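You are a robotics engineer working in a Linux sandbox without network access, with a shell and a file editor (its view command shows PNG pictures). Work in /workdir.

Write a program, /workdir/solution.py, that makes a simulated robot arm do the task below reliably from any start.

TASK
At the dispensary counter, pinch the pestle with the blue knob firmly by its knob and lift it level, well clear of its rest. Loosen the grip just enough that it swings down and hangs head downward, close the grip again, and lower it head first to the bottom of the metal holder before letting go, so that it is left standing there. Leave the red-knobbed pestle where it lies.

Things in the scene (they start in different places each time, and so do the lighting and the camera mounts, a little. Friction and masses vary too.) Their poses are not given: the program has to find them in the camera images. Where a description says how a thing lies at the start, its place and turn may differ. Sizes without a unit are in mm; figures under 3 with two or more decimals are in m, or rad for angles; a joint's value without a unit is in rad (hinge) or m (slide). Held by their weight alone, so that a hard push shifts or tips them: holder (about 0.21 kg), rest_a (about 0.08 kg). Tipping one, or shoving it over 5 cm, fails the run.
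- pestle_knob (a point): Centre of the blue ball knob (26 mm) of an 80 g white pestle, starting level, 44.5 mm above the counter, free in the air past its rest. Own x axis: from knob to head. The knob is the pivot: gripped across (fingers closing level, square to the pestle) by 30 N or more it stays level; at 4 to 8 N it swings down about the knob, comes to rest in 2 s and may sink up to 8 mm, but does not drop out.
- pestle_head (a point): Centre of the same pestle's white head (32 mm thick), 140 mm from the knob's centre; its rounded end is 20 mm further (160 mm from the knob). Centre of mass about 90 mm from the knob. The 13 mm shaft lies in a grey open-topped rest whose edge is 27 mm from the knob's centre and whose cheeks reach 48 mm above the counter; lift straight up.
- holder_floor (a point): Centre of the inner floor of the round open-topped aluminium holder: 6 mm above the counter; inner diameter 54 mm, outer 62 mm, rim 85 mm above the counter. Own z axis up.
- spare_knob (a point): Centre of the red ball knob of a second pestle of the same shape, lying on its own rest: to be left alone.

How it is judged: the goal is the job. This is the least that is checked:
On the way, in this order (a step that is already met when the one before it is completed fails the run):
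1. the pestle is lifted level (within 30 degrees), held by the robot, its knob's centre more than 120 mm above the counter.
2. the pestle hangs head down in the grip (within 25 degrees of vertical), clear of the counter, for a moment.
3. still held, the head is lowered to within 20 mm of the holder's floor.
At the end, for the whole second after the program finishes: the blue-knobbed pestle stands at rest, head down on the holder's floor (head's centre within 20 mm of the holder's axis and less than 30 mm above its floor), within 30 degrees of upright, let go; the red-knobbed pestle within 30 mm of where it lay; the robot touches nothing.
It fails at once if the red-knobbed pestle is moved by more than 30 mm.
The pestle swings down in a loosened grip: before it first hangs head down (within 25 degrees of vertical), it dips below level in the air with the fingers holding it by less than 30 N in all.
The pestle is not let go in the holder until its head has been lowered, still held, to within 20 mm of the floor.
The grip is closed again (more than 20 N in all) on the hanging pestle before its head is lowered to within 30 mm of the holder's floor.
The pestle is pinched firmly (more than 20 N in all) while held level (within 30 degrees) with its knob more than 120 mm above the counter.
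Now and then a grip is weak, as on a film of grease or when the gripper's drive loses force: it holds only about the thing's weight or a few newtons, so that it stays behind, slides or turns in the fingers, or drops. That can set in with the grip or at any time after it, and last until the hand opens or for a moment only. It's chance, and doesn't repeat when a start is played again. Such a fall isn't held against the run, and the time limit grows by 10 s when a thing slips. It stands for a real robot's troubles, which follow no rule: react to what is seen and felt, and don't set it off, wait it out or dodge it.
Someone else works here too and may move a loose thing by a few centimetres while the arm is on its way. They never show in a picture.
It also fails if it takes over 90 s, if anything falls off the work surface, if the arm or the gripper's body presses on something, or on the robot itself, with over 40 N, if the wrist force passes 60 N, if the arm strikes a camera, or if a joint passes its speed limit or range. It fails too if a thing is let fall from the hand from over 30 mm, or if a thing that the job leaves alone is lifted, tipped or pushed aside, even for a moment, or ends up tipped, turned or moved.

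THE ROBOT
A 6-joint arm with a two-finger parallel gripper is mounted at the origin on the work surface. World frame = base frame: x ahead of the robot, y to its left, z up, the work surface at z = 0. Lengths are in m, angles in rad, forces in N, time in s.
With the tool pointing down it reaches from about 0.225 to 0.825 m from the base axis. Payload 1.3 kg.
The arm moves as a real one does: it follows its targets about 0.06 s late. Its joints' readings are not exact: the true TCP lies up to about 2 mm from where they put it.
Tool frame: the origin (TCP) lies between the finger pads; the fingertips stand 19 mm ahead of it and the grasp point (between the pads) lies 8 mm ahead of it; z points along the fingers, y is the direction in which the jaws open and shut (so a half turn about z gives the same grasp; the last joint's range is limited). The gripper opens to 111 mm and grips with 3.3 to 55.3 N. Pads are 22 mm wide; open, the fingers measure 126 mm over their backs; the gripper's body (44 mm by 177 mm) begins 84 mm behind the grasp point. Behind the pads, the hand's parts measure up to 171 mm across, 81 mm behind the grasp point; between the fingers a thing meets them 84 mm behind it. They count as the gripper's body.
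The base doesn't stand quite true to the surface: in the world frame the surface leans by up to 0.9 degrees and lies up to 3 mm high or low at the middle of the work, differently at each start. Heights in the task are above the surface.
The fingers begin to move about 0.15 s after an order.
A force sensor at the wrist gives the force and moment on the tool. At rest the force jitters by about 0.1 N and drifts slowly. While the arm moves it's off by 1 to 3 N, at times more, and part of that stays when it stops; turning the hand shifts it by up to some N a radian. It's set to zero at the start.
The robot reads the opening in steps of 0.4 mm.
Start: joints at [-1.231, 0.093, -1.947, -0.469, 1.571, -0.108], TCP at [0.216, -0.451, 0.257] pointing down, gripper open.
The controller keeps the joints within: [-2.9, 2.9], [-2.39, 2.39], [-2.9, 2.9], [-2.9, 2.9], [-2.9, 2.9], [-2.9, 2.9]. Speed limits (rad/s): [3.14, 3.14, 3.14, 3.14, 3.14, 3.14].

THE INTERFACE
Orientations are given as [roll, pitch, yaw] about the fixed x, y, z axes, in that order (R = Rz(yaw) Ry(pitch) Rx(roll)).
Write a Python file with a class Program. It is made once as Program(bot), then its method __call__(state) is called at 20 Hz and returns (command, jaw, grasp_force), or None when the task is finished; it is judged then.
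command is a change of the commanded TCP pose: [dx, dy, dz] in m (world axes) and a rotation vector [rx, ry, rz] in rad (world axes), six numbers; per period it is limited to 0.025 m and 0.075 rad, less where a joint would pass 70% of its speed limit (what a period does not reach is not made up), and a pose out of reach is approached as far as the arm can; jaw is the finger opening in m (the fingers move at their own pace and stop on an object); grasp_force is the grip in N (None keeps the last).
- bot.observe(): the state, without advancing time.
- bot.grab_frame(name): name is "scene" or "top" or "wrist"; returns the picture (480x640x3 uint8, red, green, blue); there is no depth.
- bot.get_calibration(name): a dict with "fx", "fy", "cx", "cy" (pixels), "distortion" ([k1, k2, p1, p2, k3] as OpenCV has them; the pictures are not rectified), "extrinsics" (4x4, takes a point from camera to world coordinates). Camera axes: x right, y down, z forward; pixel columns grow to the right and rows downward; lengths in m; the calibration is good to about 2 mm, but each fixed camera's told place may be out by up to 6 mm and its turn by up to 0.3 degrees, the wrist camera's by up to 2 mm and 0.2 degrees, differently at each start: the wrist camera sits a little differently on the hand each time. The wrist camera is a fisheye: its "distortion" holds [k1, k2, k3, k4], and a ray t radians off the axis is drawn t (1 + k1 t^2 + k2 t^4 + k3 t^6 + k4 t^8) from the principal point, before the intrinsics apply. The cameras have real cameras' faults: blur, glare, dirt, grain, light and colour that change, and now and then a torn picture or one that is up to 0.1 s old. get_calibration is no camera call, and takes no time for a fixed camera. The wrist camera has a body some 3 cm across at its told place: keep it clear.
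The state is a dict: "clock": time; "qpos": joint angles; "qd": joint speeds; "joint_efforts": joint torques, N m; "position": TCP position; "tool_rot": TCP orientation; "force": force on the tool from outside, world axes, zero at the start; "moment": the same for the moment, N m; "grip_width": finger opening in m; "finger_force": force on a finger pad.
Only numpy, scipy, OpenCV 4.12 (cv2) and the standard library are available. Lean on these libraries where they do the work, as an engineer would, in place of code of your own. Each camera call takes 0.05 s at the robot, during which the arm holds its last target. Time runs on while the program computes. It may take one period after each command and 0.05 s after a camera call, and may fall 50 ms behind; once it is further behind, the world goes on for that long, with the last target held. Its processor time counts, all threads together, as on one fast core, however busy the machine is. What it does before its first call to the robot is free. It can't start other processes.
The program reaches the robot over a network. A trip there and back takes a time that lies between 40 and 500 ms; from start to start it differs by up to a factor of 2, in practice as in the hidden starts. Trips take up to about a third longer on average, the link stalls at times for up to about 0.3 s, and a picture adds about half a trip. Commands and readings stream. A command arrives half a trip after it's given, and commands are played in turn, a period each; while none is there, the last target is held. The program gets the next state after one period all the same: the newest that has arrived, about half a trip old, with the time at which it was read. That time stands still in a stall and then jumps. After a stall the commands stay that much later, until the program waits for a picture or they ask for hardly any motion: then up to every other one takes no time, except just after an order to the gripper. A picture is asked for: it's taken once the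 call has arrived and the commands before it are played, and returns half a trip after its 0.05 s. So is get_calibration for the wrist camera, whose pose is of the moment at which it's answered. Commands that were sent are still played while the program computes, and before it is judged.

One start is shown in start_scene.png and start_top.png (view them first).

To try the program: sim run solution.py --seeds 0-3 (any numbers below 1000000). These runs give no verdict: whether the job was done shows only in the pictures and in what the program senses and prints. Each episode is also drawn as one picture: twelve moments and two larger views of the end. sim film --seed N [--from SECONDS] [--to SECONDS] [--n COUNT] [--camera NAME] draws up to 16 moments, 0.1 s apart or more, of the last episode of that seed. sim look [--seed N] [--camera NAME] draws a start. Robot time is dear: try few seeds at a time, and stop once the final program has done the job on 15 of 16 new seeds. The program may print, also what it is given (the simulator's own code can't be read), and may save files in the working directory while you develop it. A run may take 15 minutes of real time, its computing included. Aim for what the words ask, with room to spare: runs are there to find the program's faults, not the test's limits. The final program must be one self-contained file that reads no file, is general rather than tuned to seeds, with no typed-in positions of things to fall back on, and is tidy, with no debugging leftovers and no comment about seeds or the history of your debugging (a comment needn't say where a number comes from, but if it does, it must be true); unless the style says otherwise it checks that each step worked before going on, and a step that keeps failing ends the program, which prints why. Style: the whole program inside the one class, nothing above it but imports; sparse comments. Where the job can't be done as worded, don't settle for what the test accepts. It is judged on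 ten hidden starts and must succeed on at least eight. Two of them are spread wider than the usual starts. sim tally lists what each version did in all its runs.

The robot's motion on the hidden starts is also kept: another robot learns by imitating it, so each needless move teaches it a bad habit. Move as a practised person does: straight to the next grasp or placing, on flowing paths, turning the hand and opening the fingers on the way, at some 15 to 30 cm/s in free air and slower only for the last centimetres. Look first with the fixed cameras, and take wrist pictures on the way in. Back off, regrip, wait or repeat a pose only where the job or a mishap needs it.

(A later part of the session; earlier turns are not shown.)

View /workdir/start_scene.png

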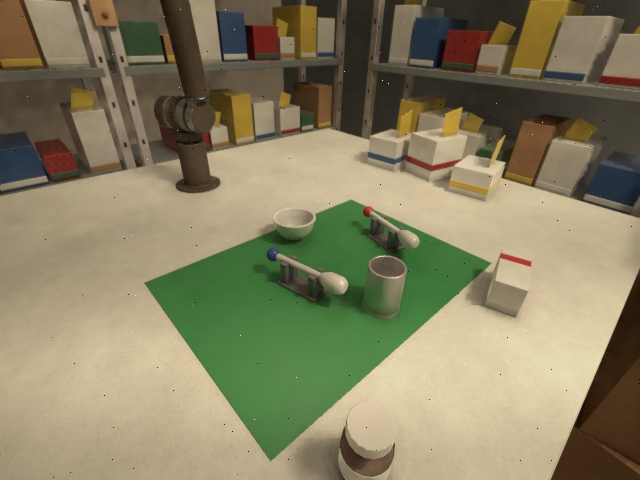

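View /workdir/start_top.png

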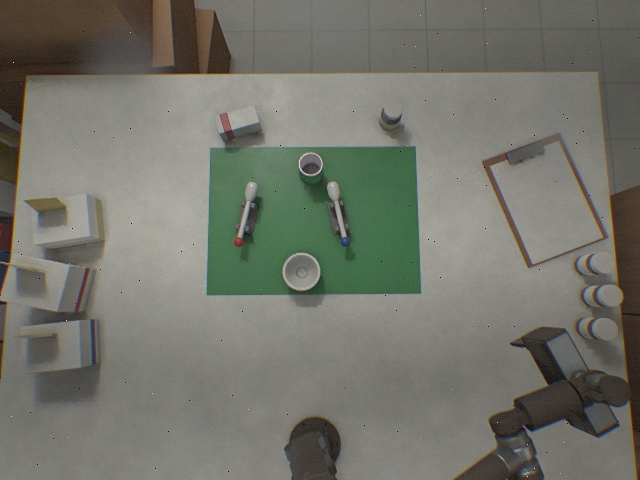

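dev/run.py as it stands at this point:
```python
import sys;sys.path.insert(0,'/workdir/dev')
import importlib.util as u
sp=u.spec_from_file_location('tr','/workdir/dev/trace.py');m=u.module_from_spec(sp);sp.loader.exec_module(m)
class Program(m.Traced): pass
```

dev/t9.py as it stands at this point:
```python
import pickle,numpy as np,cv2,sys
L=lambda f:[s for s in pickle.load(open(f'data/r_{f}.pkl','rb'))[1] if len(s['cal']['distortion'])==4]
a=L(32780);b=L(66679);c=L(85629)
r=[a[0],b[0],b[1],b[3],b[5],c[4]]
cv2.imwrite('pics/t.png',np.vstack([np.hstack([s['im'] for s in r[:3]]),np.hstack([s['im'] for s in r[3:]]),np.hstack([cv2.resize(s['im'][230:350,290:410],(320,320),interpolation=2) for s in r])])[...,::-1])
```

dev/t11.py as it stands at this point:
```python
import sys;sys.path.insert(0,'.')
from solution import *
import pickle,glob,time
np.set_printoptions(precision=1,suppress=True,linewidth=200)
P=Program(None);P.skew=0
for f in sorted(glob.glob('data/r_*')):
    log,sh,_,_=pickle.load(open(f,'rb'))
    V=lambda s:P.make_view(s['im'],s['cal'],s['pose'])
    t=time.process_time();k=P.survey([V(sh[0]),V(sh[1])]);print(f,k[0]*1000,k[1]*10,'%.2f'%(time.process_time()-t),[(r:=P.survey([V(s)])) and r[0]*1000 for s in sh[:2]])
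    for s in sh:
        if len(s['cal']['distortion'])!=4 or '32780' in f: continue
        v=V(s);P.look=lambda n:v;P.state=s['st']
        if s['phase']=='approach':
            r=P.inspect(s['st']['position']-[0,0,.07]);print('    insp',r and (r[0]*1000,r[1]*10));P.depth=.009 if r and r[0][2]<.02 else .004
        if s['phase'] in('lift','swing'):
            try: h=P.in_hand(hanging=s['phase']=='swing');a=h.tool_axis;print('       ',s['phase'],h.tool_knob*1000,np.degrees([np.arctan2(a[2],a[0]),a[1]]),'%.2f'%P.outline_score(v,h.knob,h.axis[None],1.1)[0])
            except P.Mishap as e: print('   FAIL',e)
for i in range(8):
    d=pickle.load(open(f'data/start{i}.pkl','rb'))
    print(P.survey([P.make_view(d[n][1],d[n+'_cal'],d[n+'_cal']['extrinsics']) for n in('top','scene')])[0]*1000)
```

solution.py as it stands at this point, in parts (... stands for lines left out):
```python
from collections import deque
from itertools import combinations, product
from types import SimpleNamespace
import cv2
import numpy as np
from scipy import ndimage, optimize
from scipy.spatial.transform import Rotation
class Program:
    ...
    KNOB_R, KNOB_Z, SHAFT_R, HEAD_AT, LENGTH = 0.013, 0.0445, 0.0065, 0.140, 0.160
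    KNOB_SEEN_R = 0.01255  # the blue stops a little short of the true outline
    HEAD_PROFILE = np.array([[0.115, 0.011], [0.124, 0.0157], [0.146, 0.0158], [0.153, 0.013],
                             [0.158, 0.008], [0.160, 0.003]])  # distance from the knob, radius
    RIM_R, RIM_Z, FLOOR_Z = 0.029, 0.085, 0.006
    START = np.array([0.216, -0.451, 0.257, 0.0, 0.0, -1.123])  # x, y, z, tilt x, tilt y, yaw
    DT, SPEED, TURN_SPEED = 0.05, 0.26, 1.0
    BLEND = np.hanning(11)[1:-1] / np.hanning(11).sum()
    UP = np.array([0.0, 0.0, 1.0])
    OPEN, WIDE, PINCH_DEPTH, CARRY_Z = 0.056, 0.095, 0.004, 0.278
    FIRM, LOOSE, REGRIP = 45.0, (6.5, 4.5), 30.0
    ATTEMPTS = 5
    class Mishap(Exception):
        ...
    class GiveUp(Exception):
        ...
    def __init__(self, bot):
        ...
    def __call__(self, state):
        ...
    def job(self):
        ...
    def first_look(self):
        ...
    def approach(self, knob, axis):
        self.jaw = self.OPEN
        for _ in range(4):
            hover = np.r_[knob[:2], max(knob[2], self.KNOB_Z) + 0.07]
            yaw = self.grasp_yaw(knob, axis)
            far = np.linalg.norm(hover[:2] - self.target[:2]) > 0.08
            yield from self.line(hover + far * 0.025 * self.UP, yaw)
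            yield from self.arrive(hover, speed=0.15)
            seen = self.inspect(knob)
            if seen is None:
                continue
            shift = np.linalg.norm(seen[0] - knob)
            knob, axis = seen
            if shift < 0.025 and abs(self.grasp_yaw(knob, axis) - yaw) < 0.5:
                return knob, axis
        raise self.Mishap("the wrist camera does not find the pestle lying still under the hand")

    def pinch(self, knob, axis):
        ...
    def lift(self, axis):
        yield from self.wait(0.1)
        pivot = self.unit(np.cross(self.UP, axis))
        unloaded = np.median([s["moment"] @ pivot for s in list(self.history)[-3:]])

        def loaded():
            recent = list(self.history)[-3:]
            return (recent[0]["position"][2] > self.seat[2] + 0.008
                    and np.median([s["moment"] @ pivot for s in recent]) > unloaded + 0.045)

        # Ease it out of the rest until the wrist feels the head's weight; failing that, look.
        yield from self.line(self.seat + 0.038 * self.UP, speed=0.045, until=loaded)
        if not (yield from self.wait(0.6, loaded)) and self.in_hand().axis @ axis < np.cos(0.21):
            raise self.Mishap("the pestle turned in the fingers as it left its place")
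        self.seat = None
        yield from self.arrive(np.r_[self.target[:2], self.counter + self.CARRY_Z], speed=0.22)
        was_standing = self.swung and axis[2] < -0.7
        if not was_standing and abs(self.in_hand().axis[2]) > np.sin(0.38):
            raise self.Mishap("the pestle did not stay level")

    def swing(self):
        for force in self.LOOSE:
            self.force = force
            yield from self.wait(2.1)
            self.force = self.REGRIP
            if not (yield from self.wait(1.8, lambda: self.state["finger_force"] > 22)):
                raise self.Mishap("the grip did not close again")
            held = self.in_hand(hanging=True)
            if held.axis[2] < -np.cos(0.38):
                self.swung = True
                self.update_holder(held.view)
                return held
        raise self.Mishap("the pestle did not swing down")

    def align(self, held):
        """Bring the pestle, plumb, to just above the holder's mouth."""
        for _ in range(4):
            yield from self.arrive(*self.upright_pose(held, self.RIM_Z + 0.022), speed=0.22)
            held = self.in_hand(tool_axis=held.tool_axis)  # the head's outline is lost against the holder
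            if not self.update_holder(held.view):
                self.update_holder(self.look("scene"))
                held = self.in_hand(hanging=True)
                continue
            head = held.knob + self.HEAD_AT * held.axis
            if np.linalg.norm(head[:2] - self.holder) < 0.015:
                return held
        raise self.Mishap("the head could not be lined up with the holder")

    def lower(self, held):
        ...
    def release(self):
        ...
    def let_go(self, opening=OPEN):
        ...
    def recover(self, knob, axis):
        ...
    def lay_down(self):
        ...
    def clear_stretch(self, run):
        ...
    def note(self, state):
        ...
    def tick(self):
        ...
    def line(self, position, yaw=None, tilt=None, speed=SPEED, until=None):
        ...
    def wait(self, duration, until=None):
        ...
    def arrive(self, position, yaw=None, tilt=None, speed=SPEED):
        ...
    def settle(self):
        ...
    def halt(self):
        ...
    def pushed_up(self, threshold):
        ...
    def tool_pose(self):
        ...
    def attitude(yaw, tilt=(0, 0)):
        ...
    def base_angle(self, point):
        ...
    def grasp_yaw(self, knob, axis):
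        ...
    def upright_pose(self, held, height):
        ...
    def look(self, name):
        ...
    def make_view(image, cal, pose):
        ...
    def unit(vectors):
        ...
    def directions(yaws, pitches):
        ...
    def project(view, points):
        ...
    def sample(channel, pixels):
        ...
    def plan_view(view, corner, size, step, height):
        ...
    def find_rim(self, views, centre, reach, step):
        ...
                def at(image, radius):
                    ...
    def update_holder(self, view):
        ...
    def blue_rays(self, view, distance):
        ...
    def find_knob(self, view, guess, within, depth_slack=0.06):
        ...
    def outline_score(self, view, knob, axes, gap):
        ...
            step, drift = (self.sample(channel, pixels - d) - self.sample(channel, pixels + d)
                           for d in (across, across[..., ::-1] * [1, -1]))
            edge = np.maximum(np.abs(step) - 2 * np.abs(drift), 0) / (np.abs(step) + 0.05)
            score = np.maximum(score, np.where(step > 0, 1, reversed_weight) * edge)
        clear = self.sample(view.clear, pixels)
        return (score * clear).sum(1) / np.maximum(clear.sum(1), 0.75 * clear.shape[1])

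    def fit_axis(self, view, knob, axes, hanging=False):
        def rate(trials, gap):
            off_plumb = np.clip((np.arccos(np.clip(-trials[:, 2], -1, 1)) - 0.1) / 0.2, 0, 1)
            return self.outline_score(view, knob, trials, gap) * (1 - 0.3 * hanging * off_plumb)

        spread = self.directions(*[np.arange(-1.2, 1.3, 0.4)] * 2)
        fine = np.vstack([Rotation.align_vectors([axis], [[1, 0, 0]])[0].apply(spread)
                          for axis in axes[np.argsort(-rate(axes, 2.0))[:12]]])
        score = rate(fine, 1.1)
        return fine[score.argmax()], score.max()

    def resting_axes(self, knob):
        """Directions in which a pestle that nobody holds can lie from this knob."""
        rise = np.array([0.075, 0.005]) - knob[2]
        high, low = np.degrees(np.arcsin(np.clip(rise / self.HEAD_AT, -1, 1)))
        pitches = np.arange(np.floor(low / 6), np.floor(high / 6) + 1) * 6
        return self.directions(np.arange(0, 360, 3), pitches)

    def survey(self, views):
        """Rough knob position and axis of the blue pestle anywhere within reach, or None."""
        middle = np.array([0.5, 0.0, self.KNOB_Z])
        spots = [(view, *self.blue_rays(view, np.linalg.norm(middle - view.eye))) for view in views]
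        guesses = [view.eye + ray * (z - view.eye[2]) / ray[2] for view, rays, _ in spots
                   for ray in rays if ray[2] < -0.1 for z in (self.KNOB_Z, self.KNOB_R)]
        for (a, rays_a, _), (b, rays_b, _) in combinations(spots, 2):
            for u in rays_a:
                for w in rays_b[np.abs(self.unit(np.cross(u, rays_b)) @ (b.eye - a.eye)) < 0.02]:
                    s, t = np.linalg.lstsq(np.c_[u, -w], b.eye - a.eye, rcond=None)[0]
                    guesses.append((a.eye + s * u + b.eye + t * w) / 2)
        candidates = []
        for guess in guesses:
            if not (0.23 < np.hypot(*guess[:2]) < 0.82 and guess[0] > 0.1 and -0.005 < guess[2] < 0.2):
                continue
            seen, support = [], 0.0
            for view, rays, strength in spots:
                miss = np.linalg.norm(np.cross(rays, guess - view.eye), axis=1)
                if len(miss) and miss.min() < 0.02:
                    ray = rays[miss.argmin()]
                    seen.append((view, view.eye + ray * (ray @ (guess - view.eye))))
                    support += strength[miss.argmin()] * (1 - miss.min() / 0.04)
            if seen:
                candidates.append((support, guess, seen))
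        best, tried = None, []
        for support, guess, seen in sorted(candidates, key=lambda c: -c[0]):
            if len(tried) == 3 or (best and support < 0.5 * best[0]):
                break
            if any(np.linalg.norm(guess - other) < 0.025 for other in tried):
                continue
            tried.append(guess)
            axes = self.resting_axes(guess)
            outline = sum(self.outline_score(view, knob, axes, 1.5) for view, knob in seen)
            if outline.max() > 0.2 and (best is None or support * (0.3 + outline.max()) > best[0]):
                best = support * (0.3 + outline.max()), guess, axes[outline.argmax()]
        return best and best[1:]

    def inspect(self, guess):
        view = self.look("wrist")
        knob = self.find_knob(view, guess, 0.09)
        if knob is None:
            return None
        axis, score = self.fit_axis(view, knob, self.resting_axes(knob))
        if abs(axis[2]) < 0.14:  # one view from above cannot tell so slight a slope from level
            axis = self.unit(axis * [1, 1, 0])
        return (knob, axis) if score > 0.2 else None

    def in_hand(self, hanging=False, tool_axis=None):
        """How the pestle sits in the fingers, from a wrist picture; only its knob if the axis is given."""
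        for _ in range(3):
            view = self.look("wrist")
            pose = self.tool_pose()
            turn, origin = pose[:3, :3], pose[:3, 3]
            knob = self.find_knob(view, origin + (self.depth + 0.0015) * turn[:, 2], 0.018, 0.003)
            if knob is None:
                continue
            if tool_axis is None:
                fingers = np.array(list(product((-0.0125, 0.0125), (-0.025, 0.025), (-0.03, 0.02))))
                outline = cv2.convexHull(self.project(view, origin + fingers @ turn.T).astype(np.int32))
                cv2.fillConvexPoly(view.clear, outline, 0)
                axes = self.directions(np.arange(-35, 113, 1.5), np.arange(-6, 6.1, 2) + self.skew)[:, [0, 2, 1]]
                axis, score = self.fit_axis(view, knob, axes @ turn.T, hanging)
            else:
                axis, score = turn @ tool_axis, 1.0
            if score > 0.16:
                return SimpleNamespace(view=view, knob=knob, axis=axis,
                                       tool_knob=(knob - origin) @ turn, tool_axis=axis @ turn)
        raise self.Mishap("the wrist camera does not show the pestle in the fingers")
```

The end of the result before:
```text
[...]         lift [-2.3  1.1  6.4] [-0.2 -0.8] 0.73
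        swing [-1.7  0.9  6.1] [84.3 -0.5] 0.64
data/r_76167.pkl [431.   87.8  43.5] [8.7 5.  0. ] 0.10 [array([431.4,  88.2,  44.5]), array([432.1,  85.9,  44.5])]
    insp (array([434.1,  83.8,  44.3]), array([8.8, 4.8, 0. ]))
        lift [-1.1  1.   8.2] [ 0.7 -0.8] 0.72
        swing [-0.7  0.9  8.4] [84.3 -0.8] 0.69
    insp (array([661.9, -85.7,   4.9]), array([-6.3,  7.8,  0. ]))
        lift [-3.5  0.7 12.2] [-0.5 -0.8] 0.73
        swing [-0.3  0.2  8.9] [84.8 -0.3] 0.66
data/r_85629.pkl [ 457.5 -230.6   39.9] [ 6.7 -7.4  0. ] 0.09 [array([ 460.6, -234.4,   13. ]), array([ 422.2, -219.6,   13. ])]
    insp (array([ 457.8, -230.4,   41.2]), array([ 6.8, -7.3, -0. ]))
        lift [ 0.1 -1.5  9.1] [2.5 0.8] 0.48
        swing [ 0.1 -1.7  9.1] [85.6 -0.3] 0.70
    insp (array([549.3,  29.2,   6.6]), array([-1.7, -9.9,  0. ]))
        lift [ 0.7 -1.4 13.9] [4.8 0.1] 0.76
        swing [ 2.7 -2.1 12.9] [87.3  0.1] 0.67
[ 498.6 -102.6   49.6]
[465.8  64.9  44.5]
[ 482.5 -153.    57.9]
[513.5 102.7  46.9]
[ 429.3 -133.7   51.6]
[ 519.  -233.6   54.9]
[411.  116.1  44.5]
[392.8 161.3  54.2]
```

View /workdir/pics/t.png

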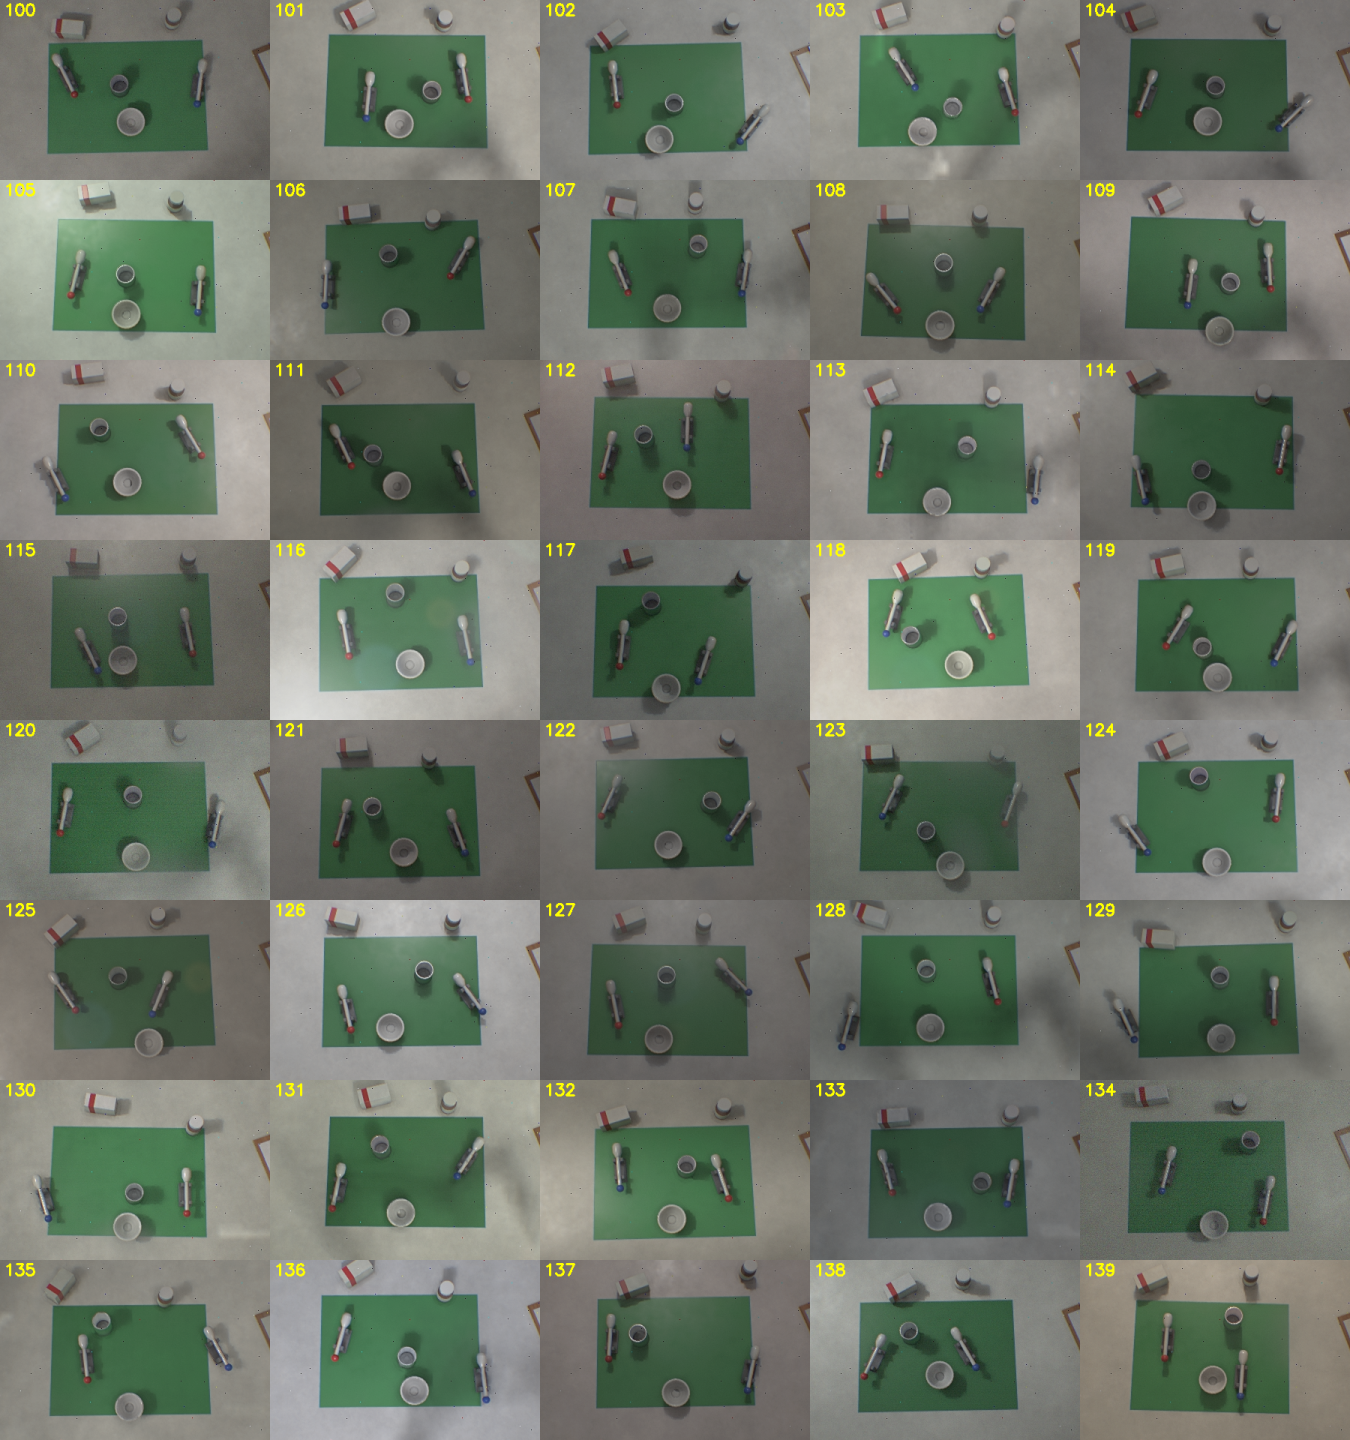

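```bash
cd /workdir; python3 - <<'E'
s=open('solution.py').read()
a="""            shift = np.linalg.norm(seen[0] - knob)
            knob, axis = seen
            if shift < 0.025 and abs(self.grasp_yaw(knob, axis) - yaw) < 0.5:
"""
b="""            knob, axis = seen
            if (np.linalg.norm((knob - hover)[:2]) < 0.025 and knob[2] < hover[2] - 0.05
                    and abs(self.grasp_yaw(knob, axis) - yaw) < 0.5):
"""
assert a in s
open('solution.py','w').write(s.replace(a,b))
E
sim run dev/run.py --seeds 13,102,113,120,128,130,118
```

```text
seed 13: ran (38.33 s, 0.08 s of it while the program computed)
  peaks (forces smoothed over 0.04 s; joint_speed as a share of its limit): {'wrist_N': 13.0, 'joint_speed': 0.3}; upsets: ['holder was moved 32 mm at 14.5 s']
  printed:
    1.4 approach | 
       inspect [0.3608 0.3338 0.0445] (array([0.3527, 0.3202, 0.0375]), array([0.9888, 0.1493, 0.    ])) 6.0 pinch | 8.0 lift | 
       held [-0.5331  2.144   4.5385] [32.8  2.1] [0.38] head [0.4699 0.3305 0.1943] 11.3 s: the pestle did not stay level
    11.3 recover | 11.6 lay_down | 18.2 approach | 
       inspect [0.4464 0.202  0.0095] (array([0.452 , 0.2033, 0.0183]), array([0.9998, 0.0209, 0.    ])) 19.6 pinch | 21.8 lift | 
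       held [-2.5351  0.7466  7.5886] [2.5 0.4] [0.72] head [0.5897 0.2044 0.261 ] 25.2 swing | 
       held [-2.1741  1.3578  7.6544] [84.6 -0.8] [0.69] head [0.4639 0.2042 0.1283] holder True [0.5638 0.0516] 28.3 align | 
       held [-2.1126  1.081   7.7231] [84.6 -0.8] [0.47] head [0.5643 0.0521 0.1239] holder True [0.5653 0.0532] 31.0 lower | 33.8 release | 
       end [-0.0344  0.0255  0.1651] 
       end [-0.0343  0.0258  0.1648] The pestle stands in the holder.
    /workdir/data/r_75601.pkl counter -0.003477542385793668
seed 102: ran (20.92 s, 0.11 s of it while the program computed)
  peaks (forces smoothed over 0.04 s; joint_speed as a share of its limit): {'wrist_N': 10.07, 'joint_speed': 0.27}; upsets: ['holder was moved 26 mm at 5.8 s']
  printed:
    0.8 approach | 
       inspect [ 0.4088 -0.2462  0.0488] (array([ 0.403 , -0.2492,  0.038 ]), array([ 0.7524, -0.6587, -0.    ])) 3.3 pinch | 5.1 lift | 
       held [-0.5886  0.1694  8.5238] [ 1.7 -0.8] [0.4] head [ 0.5092 -0.3392  0.2619] 8.2 swing | 
       held [-0.1869 -0.0033  8.7174] [84.5 -0.7] [0.53] head [ 0.4146 -0.2565  0.1274] holder True [ 0.5133 -0.021 ] 11.0 align | 
       held [-0.1577  0.2521  8.6938] [84.5 -0.7] [0.46] head [ 0.5135 -0.0215  0.1243] holder True [ 0.5112 -0.0173] 13.7 lower | 16.7 release | 
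       end [-0.0476  0.0035  0.1516] 
       end [-0.0455  0.0049  0.1552] 
       end [-0.045   0.0048  0.156 ] The pestle stands in the holder.
    /workdir/data/r_84107.pkl counter -0.0032539467673143377
seed 113: ran (21.98 s, 0.07 s of it while the program computed)
  peaks (forces smoothed over 0.04 s; joint_speed as a share of its limit): {'wrist_N': 11.46, 'joint_speed': 0.27}
  printed:
    1.3 approach | 
       inspect [ 0.4135 -0.2943  0.0561] (array([ 0.4117, -0.2984,  0.042 ]), array([ 0.9877, -0.1564,  0.    ])) 3.8 pinch | 5.9 lift | 
       held [-1.6944  1.2961  7.8745] [ 4.3 -1.2] [0.35] head [ 0.5481 -0.3184  0.2584] 9.1 swing | 
       held [2.0034 0.1069 3.063 ] [85.1 -0.4] [0.36] head [ 0.4266 -0.2992  0.1349] holder True [ 0.6015 -0.0716] 12.2 align | 
       held [2.0334 0.1784 3.0593] [85.1 -0.4] [0.3] head [ 0.602  -0.0714  0.1263] holder True [ 0.5975 -0.0704] 14.8 lower | 17.7 release | 
       end [-0.0424  0.0141  0.1619] 
       end [-0.0416  0.0144  0.1633] The pestle stands in the holder.
    /workdir/data/r_28075.pkl counter -0.001263343451063166
seed 120: ran (34.3 s, 0.11 s of it while the program computed)
  peaks (forces smoothed over 0.04 s; joint_speed as a share of its limit): {'wrist_N': 11.79, 'joint_speed': 0.25}
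  printed:
    1.0 approach | 
       inspect [ 0.4604 -0.2842  0.0474] (array([ 0.4588, -0.2812,  0.0366]), array([ 0.9604, -0.2788, -0.    ])) 3.6 pinch | 5.6 lift | 
       held [ 2.1474 -0.732   3.2537] [65.7 -3.9] [0.36] head [ 0.5191 -0.2874  0.1437] 8.6 s: the pestle did not stay level
    8.6 recover | 9.0 lay_down | 14.8 approach | 
       inspect [ 0.449  -0.1389  0.0091] (array([ 0.4558, -0.1319,  0.013 ]), array([ 0.9641, -0.2656,  0.    ])) 16.1 pinch | 18.3 lift | 
       held [-2.1314 -0.6215  9.0211] [1.  0.8] [0.65] head [ 0.5886 -0.1693  0.2628] 21.4 swing | 
       held [-1.7428 -0.8655  9.2157] [84.7  0.3] [0.58] head [ 0.4675 -0.1343  0.1263] holder True [ 0.6308 -0.0132] 24.4 align | 
       held [-1.0093 -1.2226  6.8648] [84.7  0.3] [0.33] head [ 0.6321 -0.0158  0.1258] holder True [ 0.6295 -0.0113] 26.9 lower | 30.0 release | 
       end [-0.0399  0.018   0.161 ] 
       end [-0.0398  0.0179  0.1612] The pestle stands in the holder.
    /workdir/data/r_18003.pkl counter -0.003926800081179786
seed 128: ran (25.34 s, 0.07 s of it while the program computed)
  peaks (forces smoothed over 0.04 s; joint_speed as a share of its limit): {'wrist_N': 10.38, 'joint_speed': 0.45}
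  printed:
    1.4 approach | 
       inspect [0.3663 0.3298 0.0478] (array([0.368 , 0.3255, 0.0395]), array([ 0.9677, -0.2521,  0.    ])) 6.0 pinch | 8.0 lift | 
       held [-1.0749  2.2896  6.3937] [14.8 -2.4] [0.58] head [0.4992 0.2952 0.2336] 11.4 swing | 
       held [0.6282 1.4032 2.8017] [88.5 -1.4] [0.34] head [0.3738 0.3264 0.1335] holder True [0.6232 0.0417] 14.5 align | 
       held [0.8115 1.4162 2.3455] [88.5 -1.4] [0.36] head [0.6236 0.0462 0.1256] holder True [0.6295 0.0457] 17.5 lower | 20.7 release | 
       end [-0.039   0.009   0.1634] 
       end [-0.0383  0.0091  0.164 ] The pestle stands in the holder.
    /workdir/data/r_25729.pkl counter -0.0025104329503797193
seed 130: ran (21.93 s, 0.06 s of it while the program computed)
  peaks (forces smoothed over 0.04 s; joint_speed as a share of its limit): {'wrist_N': 10.91, 'joint_speed': 0.26}; upsets: ['holder was moved 34 mm at 2.8 s']
  printed:
    0.9 approach | 
       inspect [0.4232 0.2686 0.0544] (array([0.4236, 0.2673, 0.0469]), array([0.9489, 0.3156, 0.    ])) 5.3 pinch | 7.1 lift | 
       held [-1.8512  2.3069  7.6553] [10.  -1.2] [0.57] head [0.5527 0.3112 0.2474] 10.1 swing | 
       held [-1.1829  1.9993  7.1174] [87.8 -1.1] [0.6] head [0.428  0.2698 0.133 ] holder True [ 0.5389 -0.0041] 12.8 align | 
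       held [0.6391 1.567  2.7032] [87.8 -1.1] [0.35] head [ 0.5411 -0.0025  0.1332] holder True [ 0.5418 -0.006 ] 15.2 lower | 18.1 release | 
       end [0.0008 0.0429 0.1616] 
       end [0.0017 0.0427 0.1624] The pestle stands in the holder.
    /workdir/data/r_82897.pkl counter 0.0012239175381780557
seed 118: ran (22.32 s, 0.06 s of it while the program computed)
  peaks (forces smoothed over 0.04 s; joint_speed as a share of its limit): {'wrist_N': 11.53, 'joint_speed': 0.27}; upsets: ['holder was moved 15 mm at 3.5 s']
  printed:
    1.0 approach | 
       inspect [0.5597 0.2097 0.0445] (array([0.5581, 0.209 , 0.0441]), array([ 0.9511, -0.309 ,  0.    ])) 5.2 pinch | 7.0 lift | 
       held [ 1.7577 -0.8995  3.1413] [ 7.  -1.2] [0.54] head [0.6933 0.1693 0.2576] 10.4 swing | 
       held [ 2.0253 -0.9518  3.2511] [85.1 -0.4] [0.63] head [0.5728 0.2063 0.1357] holder True [0.5282 0.1295] 13.2 align | 
       held [ 2.0603 -0.999   3.2741] [85.1 -0.4] [0.37] head [0.5282 0.1297 0.1272] holder True [0.5285 0.129 ] 14.6 lower | 17.5 release | 
       end [-0.0419  0.0004  0.1615] 
       end [-0.0407 -0.0037  0.1615] 
       end [-0.0413 -0.002   0.1616] 
       end [-0.0413 -0.0018  0.1614] The pestle stands in the holder.
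    /workdir/data/r_67029.pkl counter -0.00019812178594124513
seed 13 drawn, picture: /workdir/pics/film_31_13.png
seed 102 drawn, picture: /workdir/pics/film_31_102.png
seed 113 drawn, picture: /workdir/pics/film_31_113.png
seed 118 drawn, picture: /workdir/pics/film_31_118.png
seed 120 drawn, picture: /workdir/pics/film_31_120.png
seed 128 drawn, picture: /workdir/pics/film_31_128.png
seed 130 drawn, picture: /workdir/pics/film_31_130.png
7 run
```

```bash
cd /workdir; cat > dev/t9.py <<'E'
import pickle,numpy as np,cv2,sys
L=lambda f,p:[s for s in pickle.load(open(f'data/r_{f}.pkl','rb'))[1] if s['phase']==p][0]['im'][:360,200:520]
fs=(75601,18003,25729,82897,28075,67029)
cv2.imwrite('pics/t.png',np.vstack([np.hstack([L(f,p) for f in fs]) for p in('approach','lift')])[...,::-1])
for f in fs:
    log,sh=pickle.load(open(f'data/r_{f}.pkl','rb'))[:2]
    t=[s for s in sh if s['phase']=='lift'][0]['st']['clock'];l=[x for x in log if x['phase']=='lift' and x['clock']<t+.6]
    y=l[0]['tool_rot'][2];pv=np.array([-np.sin(y),np.cos(y),0])
    print(f,[(round(x['position'][2]*1000),round(float(x['moment']@pv)*1000)) for x in l[::2]],l[-1]['grip_width'])
E
python3 dev/t9.py
```

View /workdir/pics/t.png

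```text
75601 [(46, 41), (46, 17), (46, 42), (46, 27), (46, 42), (46, 34), (46, 12), (46, 9), (45, -138), (48, 19), (52, 56), (59, 86), (65, 77), (71, 74), (75, 71), (79, 96), (82, 85), (83, 73), (86, 111), (101, 91), (121, 100), (151, 78), (163, 97), (191, 76), (209, 100), (233, 87), (253, 87)] 0.024318
18003 [(45, 14), (45, -10), (45, 2), (45, 10), (45, 2), (45, 8), (45, -8), (45, -109), (46, 1), (51, 81), (56, 112), (62, 83), (66, 97), (73, 93), (78, 84), (82, 89), (86, 98), (99, 85), (115, 82), (131, 104), (161, 94), (184, 90), (209, 97), (228, 78), (246, 86), (262, 94)] 0.024318
25729 [(47, 26), (47, 18), (47, 41), (47, 29), (47, 33), (47, 39), (47, 34), (47, 37), (47, -70), (49, 37), (53, 126), (57, 89), (63, 58), (69, -10), (75, 49), (79, 56), (82, 95), (84, 67), (89, 94), (102, 95), (116, 70), (141, 76), (164, 86), (185, 91), (201, 63), (217, 90), (238, 80)] 0.024318
82897 [(50, 14), (50, 18), (50, -8), (50, -1), (50, 11), (50, 5), (50, -65), (50, -65), (53, 0), (58, 80), (64, 70), (70, 70), (75, 64), (80, 77), (83, 71), (92, 68), (103, 87), (124, 21), (143, 75), (166, 63), (180, 93), (205, 88), (217, 89), (241, 85), (264, 64)] 0.024318
28075 [(48, 22), (48, 3), (48, 5), (48, 4), (48, -8), (48, 24), (48, -7), (48, 5), (48, -12), (52, -38), (57, -23), (63, 50), (66, 75), (74, 86), (78, 81), (80, 83), (83, 72), (86, 85), (91, 107), (109, 82), (128, 73), (152, 86), (176, 82), (197, 93), (218, 79), (239, 85), (247, 84)] 0.024318
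67029 [(49, 14), (49, 4), (49, 8), (49, 12), (49, 6), (49, 13), (49, 13), (49, 13), (48, -30), (49, -49), (52, -17), (57, -20), (62, 61), (68, 138), (73, 79), (77, 76), (83, 87), (86, 92), (87, 84), (88, 96), (96, 88), (109, 79), (131, 75), (153, 75), (178, 101), (192, 94), (220, 66), (239, 85)] 0.024318
```

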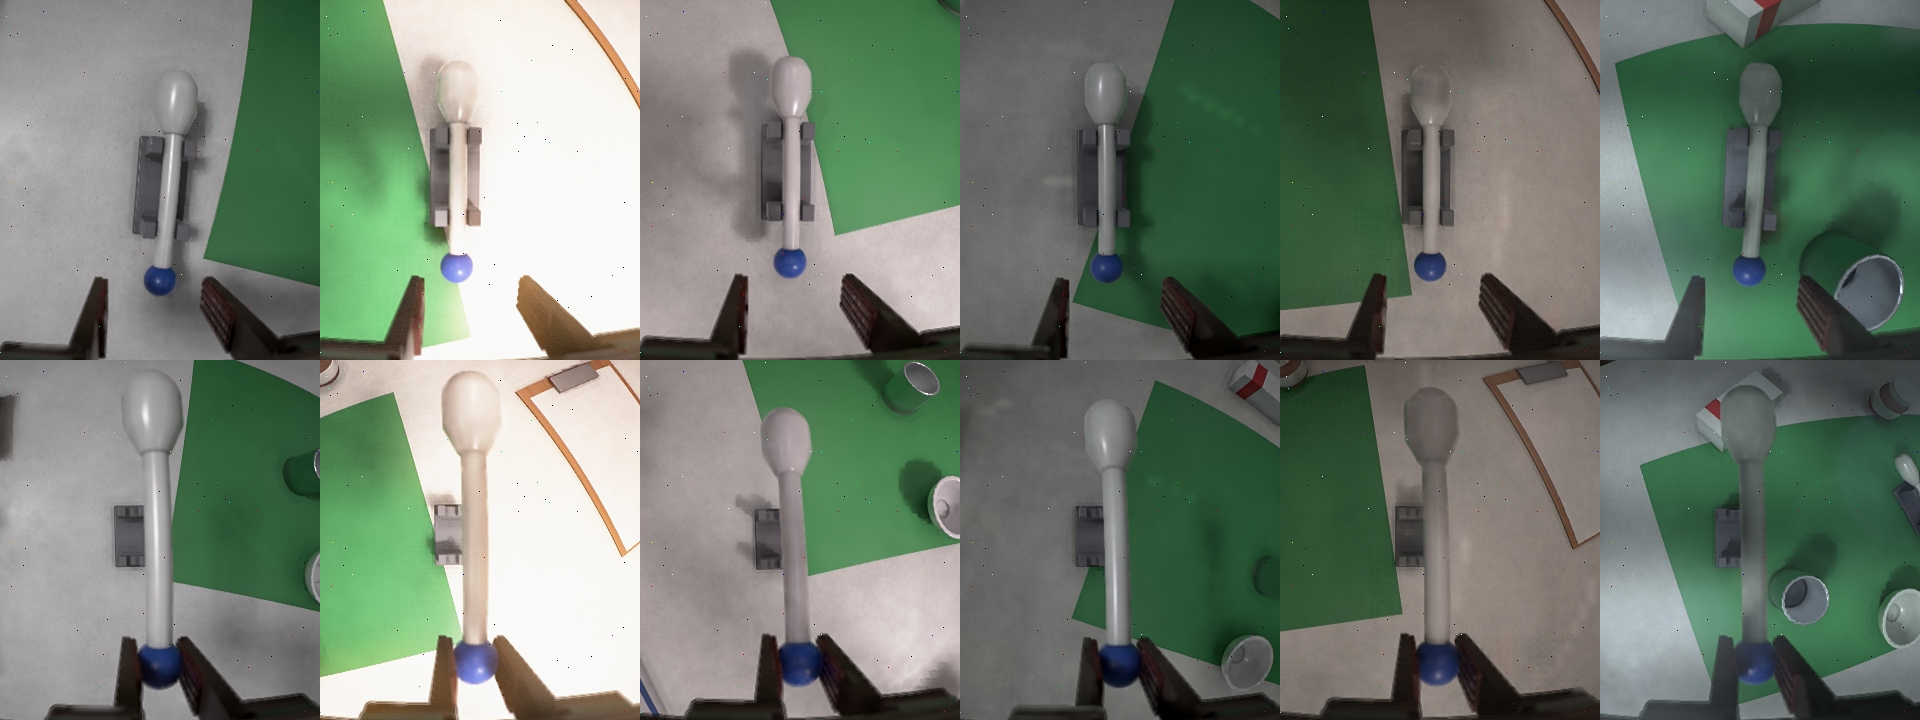

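```bash
cd /workdir; python3 - <<'E'
s=open('solution.py').read()
def rep(a,b,n=1):
    global s
    assert s.count(a)==n,a
    s=s.replace(a,b)
rep("= 45.0,","= 54.0,")
a=s.index("    def fit_axis");b=s.index("    def survey")
s=s[:a]+'''    def fit_axis(self, view, knob, axes, expected=None):
        """Best axis near one of the trial axes, and its score; an expected axis is mildly favoured."""
        def rate(trials, gap):
            off = 0.0 if expected is None else np.arccos(np.clip(trials @ expected, -1, 1))
            return self.outline_score(view, knob, trials, gap) * np.interp(off, [0.1, 0.3], [1, 0.7])

        spread = self.directions(*[np.linspace(-0.6, 0.6, 5)] * 2)
        fine = np.vstack([Rotation.align_vectors([axis], [[1, 0, 0]])[0].apply(spread)
                          for axis in axes[np.argsort(-rate(axes, 2.0))[:12]]])
        score = rate(fine, 1.2)
        return fine[score.argmax()], score.max()

    def resting_axes(self, knob, step):
        """Directions, some degrees apart, in which a pestle that nobody holds can lie from this knob."""
        rise = np.array([0.075, 0.005]) - knob[2]
        high, low = np.degrees(np.arcsin(np.clip(rise / self.HEAD_AT, -1, 1)))
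        pitches = np.arange(np.floor(low / 5), np.floor(high / 5) + 1) * 5
        return self.directions(np.arange(0, 360, step), pitches)

'''+s[b:]
rep("resting_axes(guess)","resting_axes(guess, 2.5)")
rep("resting_axes(knob))","resting_axes(knob, 1.0))")
rep("np.arange(-35, 113, 1.5), np.arange(-6, 6.1, 2) + self.skew","np.arange(-30, 110), np.linspace(-6, 6, 17) + self.skew")
rep("in_hand(self, hanging=False,","in_hand(self, expected=None,")
rep("axes @ turn.T, hanging)","axes @ turn.T, expected)")
rep("in_hand(hanging=True)","in_hand(expected=-self.UP)",2)
rep("abs(self.in_hand().axis[2])","abs(self.in_hand(expected=axis).axis[2])")
open('solution.py','w').write(s)
t=open('dev/t11.py').read()
t=t.replace("hanging=s['phase']=='swing'","expected=-P.UP if s['phase']=='swing' else r[1]").replace("try: h=","try: t=time.process_time();h=").replace("1.1)[0])","1.2)[0],'t%.2f'%(time.process_time()-t),'noprior',np.degrees(np.arcsin(P.in_hand().axis[2])).round())").replace(",[(r:=P.survey([V(s)])) and r[0]*1000 for s in sh[:2]]","").replace("r[1]*10))","r[1]*10,P.outline_score(v,r[0],r[1][None],1.2)*10))")
open('dev/t11.py','w').write(t)
E
python3 dev/t11.py
```

```text
data/r_18003.pkl [ 460.4 -284.2   47.4] [ 9.6 -2.6  0.9] 0.29
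    insp (array([ 458.8, -281.2,   36.9]), array([ 9.6, -2.6,  0. ]), array([3.4]))
        lift [ 2.1 -0.7  3.3] [ 1.4 -1.2] 0.39 t0.14 noprior -1.0
    insp (array([ 455.8, -131.9,   13.1]), array([ 9.6, -2.7,  0. ]), array([7.8]))
        lift [-3.8 -0.2 12.2] [-1.7  0.4] 0.65 t0.13 noprior 2.0
        swing [-2.7 -0.6 11.1] [84.6  0.2] 0.59 t0.13 noprior -85.0
data/r_21747.pkl [ 519.  -233.6   54.9] [ 9.2 -3.8  0. ] 0.13
    insp (array([ 524.3, -238.4,   46.2]), array([ 9.2, -3.8, -0. ]), array([3.7]))
        lift [-0.3  0.5  4.9] [ 2.  -2.5] 0.44 t0.13 noprior -2.0
        swing [0.5 0.1 5. ] [84.8 -0.9] 0.69 t0.11 noprior -85.0
data/r_22686.pkl [424.4 147.8  52.8] [9.9 1.3 0. ] 0.16
    insp (array([419.3, 151.4,  44. ]), array([ 9.9,  1.1, -0. ]), array([7.]))
        lift [0.1 0.8 5.4] [94.4  0.1] 0.44 t0.13 noprior -86.0
    insp (array([294.5, -94.7,  10. ]), array([ 0.6, 10. ,  0. ]), array([3.4]))
        lift [4.5 1.  8.9] [ 0.7 -1.9] 0.42 t0.13 noprior -1.0
        swing [ 4.5  1.1 11.2] [84.5 -0.7] 0.29 t0.12 noprior -84.0
    insp (array([ 460.7, -163.4,   15. ]), array([8.9, 4.5, 0. ]), array([7.8]))
        lift [-2.   1.   9.7] [ 1.4 -1.2] 0.78 t0.13 noprior -1.0
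        swing [-1.9  0.9 11.1] [85.5 -0.3] 0.67 t0.13 noprior -85.0
data/r_25729.pkl [366.3 329.8  47.8] [ 9.6 -2.6  0.9] 0.17
    insp (array([368.3, 325.5,  40.2]), array([ 9.7, -2.5,  0. ]), array([6.1]))
        lift [-1.1  2.3  6.4] [14.7 -2.4] 0.57 t0.13 noprior -15.0
        swing [0.6 1.4 2.8] [88.6 -1.5] 0.35 t0.14 noprior -88.0
data/r_28075.pkl [ 413.5 -294.3   56.1] [ 9.8 -1.7 -0.9] 0.16
    insp (array([ 411.6, -298.5,   41.7]), array([ 9.9, -1.4,  0. ]), array([4.3]))
        lift [-1.7  1.3  7.9] [ 4.3 -1.2] 0.36 t0.14 noprior -4.0
        swing [2.  0.1 3.1] [84.8 -0.6] 0.39 t0.13 noprior -85.0
data/r_3116.pkl [ 479.4 -122.4   42.3] [9.7 2.6 0. ] 0.13
    insp (array([ 478.6, -116.6,   45.5]), array([9.7, 2.2, 0. ]), array([7.3]))
        lift [-0.4 -0.5  4.4] [33.7  0.5] 0.71 t0.13 noprior -34.0
    insp (array([ 529.3, -104.7,   53.1]), array([ 9.5,  1.9, -2.5]), array([7.8]))
    insp (array([ 527.3, -105.3,   51.8]), array([ 9.5,  1.9, -2.5]), array([7.9]))
        lift [ 0.1 -0.2  2.3] [16.4  0. ] 0.65 t0.12 noprior -16.0
        swing [ 1.  -0.2  2.7] [89. -0.] 0.43 t0.12 noprior -89.0
data/r_32780.pkl [360.8 333.8  44.5] [ 9.6  2.6 -0.9] 0.21
data/r_3445.pkl [ 561.2 -132.5   46.9] [10.  0.  0.] 0.14
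    insp (array([ 560. , -135.3,   43.3]), array([10. , -0.1, -0. ]), array([7.4]))
        lift [ 1.7 -1.7  3.2] [5.7 0.3] 0.50 t0.13 noprior -6.0
    insp (array([ 385.2, -120. ,   10.7]), array([10. , -0.6,  0. ]), array([7.9]))
        lift [ 1.4 -1.2  9.5] [1.6 1.1] 0.74 t0.13 noprior -2.0
        swing [ 1.7 -1.1 11.1] [85.6 -0.1] 0.60 t0.12 noprior -85.0
data/r_45057.pkl [392.8 161.3  54.2] [10.  0.  0.] 0.14
    insp (array([390.6, 166.3,  44.9]), array([10. , -0.2,  0. ]), array([7.4]))
        lift [-0.8 -0.1  3.9] [1.3 0.5] 0.72 t0.12 noprior -1.0
        swing [-1.8  0.1  5.1] [85.6 -0.4] 0.54 t0.12 noprior -86.0
data/r_65801.pkl [ 365.2 -215.8   41.8] [ 6.4 -7.6 -0.9] 0.17
    insp (array([ 369.4, -214.4,   40.7]), array([ 6.8, -7.3,  0. ]), array([4.3]))
        lift [-0.9  1.   6.9] [ 1.3 -1.9] 0.39 t0.12 noprior -1.0
        swing [-0.2  0.7  7. ] [85.  -1.2] 0.45 t0.13 noprior -85.0
    insp (array([583.9, 118.7, 157.9]), array([-3. , -1.4, -9.4]), array([3.3]))
        lift [-0.2  0.5  5.1] [73.3 -1.1] 0.54 t0.12 noprior -73.0
        swing [-0.1  0.4  5.1] [78.7 -0.7] 0.54 t0.12 noprior -79.0
data/r_66157.pkl [ 429.3 -133.7   51.6] [10.  -0.9  0. ] 0.12
    insp (array([ 431.2, -133.7,   47.4]), array([ 9.9, -1.1,  0. ]), array([7.]))
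        lift [-2.8  1.8  7.3] [-0.7 -1.9] 0.68 t0.13 noprior 1.0
        swing [-1.2  1.3  5.8] [86.4 -0.5] 0.48 t0.12 noprior -86.0
data/r_66679.pkl [391.7 222.6  38.6] [ 9.5 -3.   0. ] 0.13
    insp (array([390.5, 225.6,  43.5]), array([ 9.5, -3. , -0. ]), array([6.8]))
        lift [3.3 0.  5.6] [19.6  2.9] 0.78 t0.13 noprior -20.0
    insp (array([397.2, 226.4,  48. ]), array([ 9.4, -3.4, -0. ]), array([7.4]))
        lift [-1.7 -0.1  8.1] [2.3 0.8] 0.78 t0.12 noprior -2.0
    insp (array([397.7, 228.7,  46.5]), array([ 9.3, -3.6, -0. ]), array([7.3]))
        lift [-1.6  0.   8.1] [1.7 0.6] 0.73 t0.12 noprior -2.0
    insp (array([294.4,  36.8,   7.8]), array([-0.2, 10. , -0. ]), array([5.4]))
        lift [ 5.6  0.  10.9] [ 0.4 -2.4] 0.42 t0.12 noprior -0.0
        swing [ 6.1 -0.1 11.1] [85.3 -0.9] 0.40 t0.12 noprior -85.0
data/r_67029.pkl [559.7 209.7  44.5] [ 9.5 -3.   0. ] 0.11
    insp (array([558.2, 209. ,  44.4]), array([ 9.5, -3.1, -0. ]), array([6.7]))
        lift [ 1.8 -0.9  3.1] [ 7.  -1.2] 0.55 t0.14 noprior -7.0
        swing [ 2.  -1.   3.3] [85.1 -0.3] 0.65 t0.13 noprior -85.0
data/r_69160.pkl [409.2 113.8  48.9] [ 9.8 -1.7  0. ] 0.14
    insp (array([414.1, 114.5,  45.2]), array([ 9.8, -2. , -0. ]), array([7.4]))
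        lift [-2.3  1.1  6.4] [ 0.7 -0.6] 0.75 t0.11 noprior -1.0
        swing [-1.7  0.9  6.1] [84.2 -0.4] 0.65 t0.11 noprior -84.0
data/r_75601.pkl [360.8 333.8  44.5] [ 9.6  2.6 -0.9] 0.19
    insp (array([353. , 320.4,  38.7]), array([9.9, 1.5, 0. ]), array([4.6]))
        lift [-0.5  2.1  4.5] [-1.  -1.8] 0.39 t0.14 noprior -33.0
    insp (array([452.1, 203.3,  18.1]), array([10. ,  0.2,  0. ]), array([7.9]))
        lift [-4.6  1.6 11.6] [-0.4 -0.2] 0.73 t0.13 noprior 0.0
        swing [-3.9  1.9 11.8] [84.3 -0.8] 0.69 t0.12 noprior -84.0
data/r_76167.pkl [431.   87.8  43.5] [8.7 5.  0. ] 0.13
    insp (array([434.1,  83.8,  44.3]), array([ 8.8,  4.8, -0. ]), array([6.6]))
        lift [-1.1  1.   8.2] [ 1.  -0.9] 0.72 t0.13 noprior -1.0
        swing [-0.7  0.9  8.4] [84.3 -0.7] 0.69 t0.12 noprior -84.0
    insp (array([661.9, -85.7,   4.9]), array([-6.3,  7.8,  0. ]), array([6.7]))
        lift [-3.5  0.7 12.2] [-0.4 -0.9] 0.73 t0.13 noprior 0.0
        swing [-0.3  0.2  8.9] [84.4 -0.3] 0.67 t0.13 noprior -84.0
data/r_82897.pkl [423.2 268.6  54.4] [9.2 3.8 0.9] 0.17
    insp (array([423.5, 267.3,  46.6]), array([ 9.4,  3.4, -0. ]), array([4.8]))
        lift [-1.9  2.3  7.7] [ 9.4 -1.3] 0.60 t0.14 noprior -9.0
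        swing [-1.2  2.   7.1] [87.9 -1. ] 0.61 t0.12 noprior -88.0
data/r_84107.pkl [ 408.8 -246.2   48.8] [ 7.3 -6.7  0.9] 0.19
    insp (array([ 402.9, -249.2,   37.6]), array([ 7.5, -6.6, -0. ]), array([3.9]))
        lift [-0.6  0.2  8.5] [ 1.7 -0.8] 0.41 t0.13 noprior -2.0
        swing [-0.2 -0.   8.7] [84.4 -0.8] 0.52 t0.11 noprior -84.0
data/r_85629.pkl [ 457.5 -230.6   39.9] [ 6.8 -7.4  0. ] 0.13
    insp (array([ 457.8, -230.4,   41.2]), array([ 6.9, -7.3, -0. ]), array([4.]))
        lift [ 0.1 -1.5  9.1] [2.7 0.9] 0.50 t0.13 noprior -3.0
        swing [ 0.1 -1.7  9.1] [85.6 -0.4] 0.72 t0.13 noprior -86.0
    insp (array([549.3,  29.2,   6.6]), array([-1.7, -9.8,  0. ]), array([7.8]))
        lift [ 0.7 -1.4 13.9] [ 4.7 -0. ] 0.77 t0.14 noprior -5.0
        swing [ 2.7 -2.1 12.9] [87.7  0.2] 0.67 t0.12 noprior -88.0
[ 498.6 -102.6   49.6]
[465.8  64.9  44.5]
[ 482.5 -153.    57.9]
[513.5 102.7  46.9]
[ 429.3 -133.7   51.6]
[ 519.  -233.6   54.9]
[411.  116.1  44.5]
[392.8 161.3  54.2]
```

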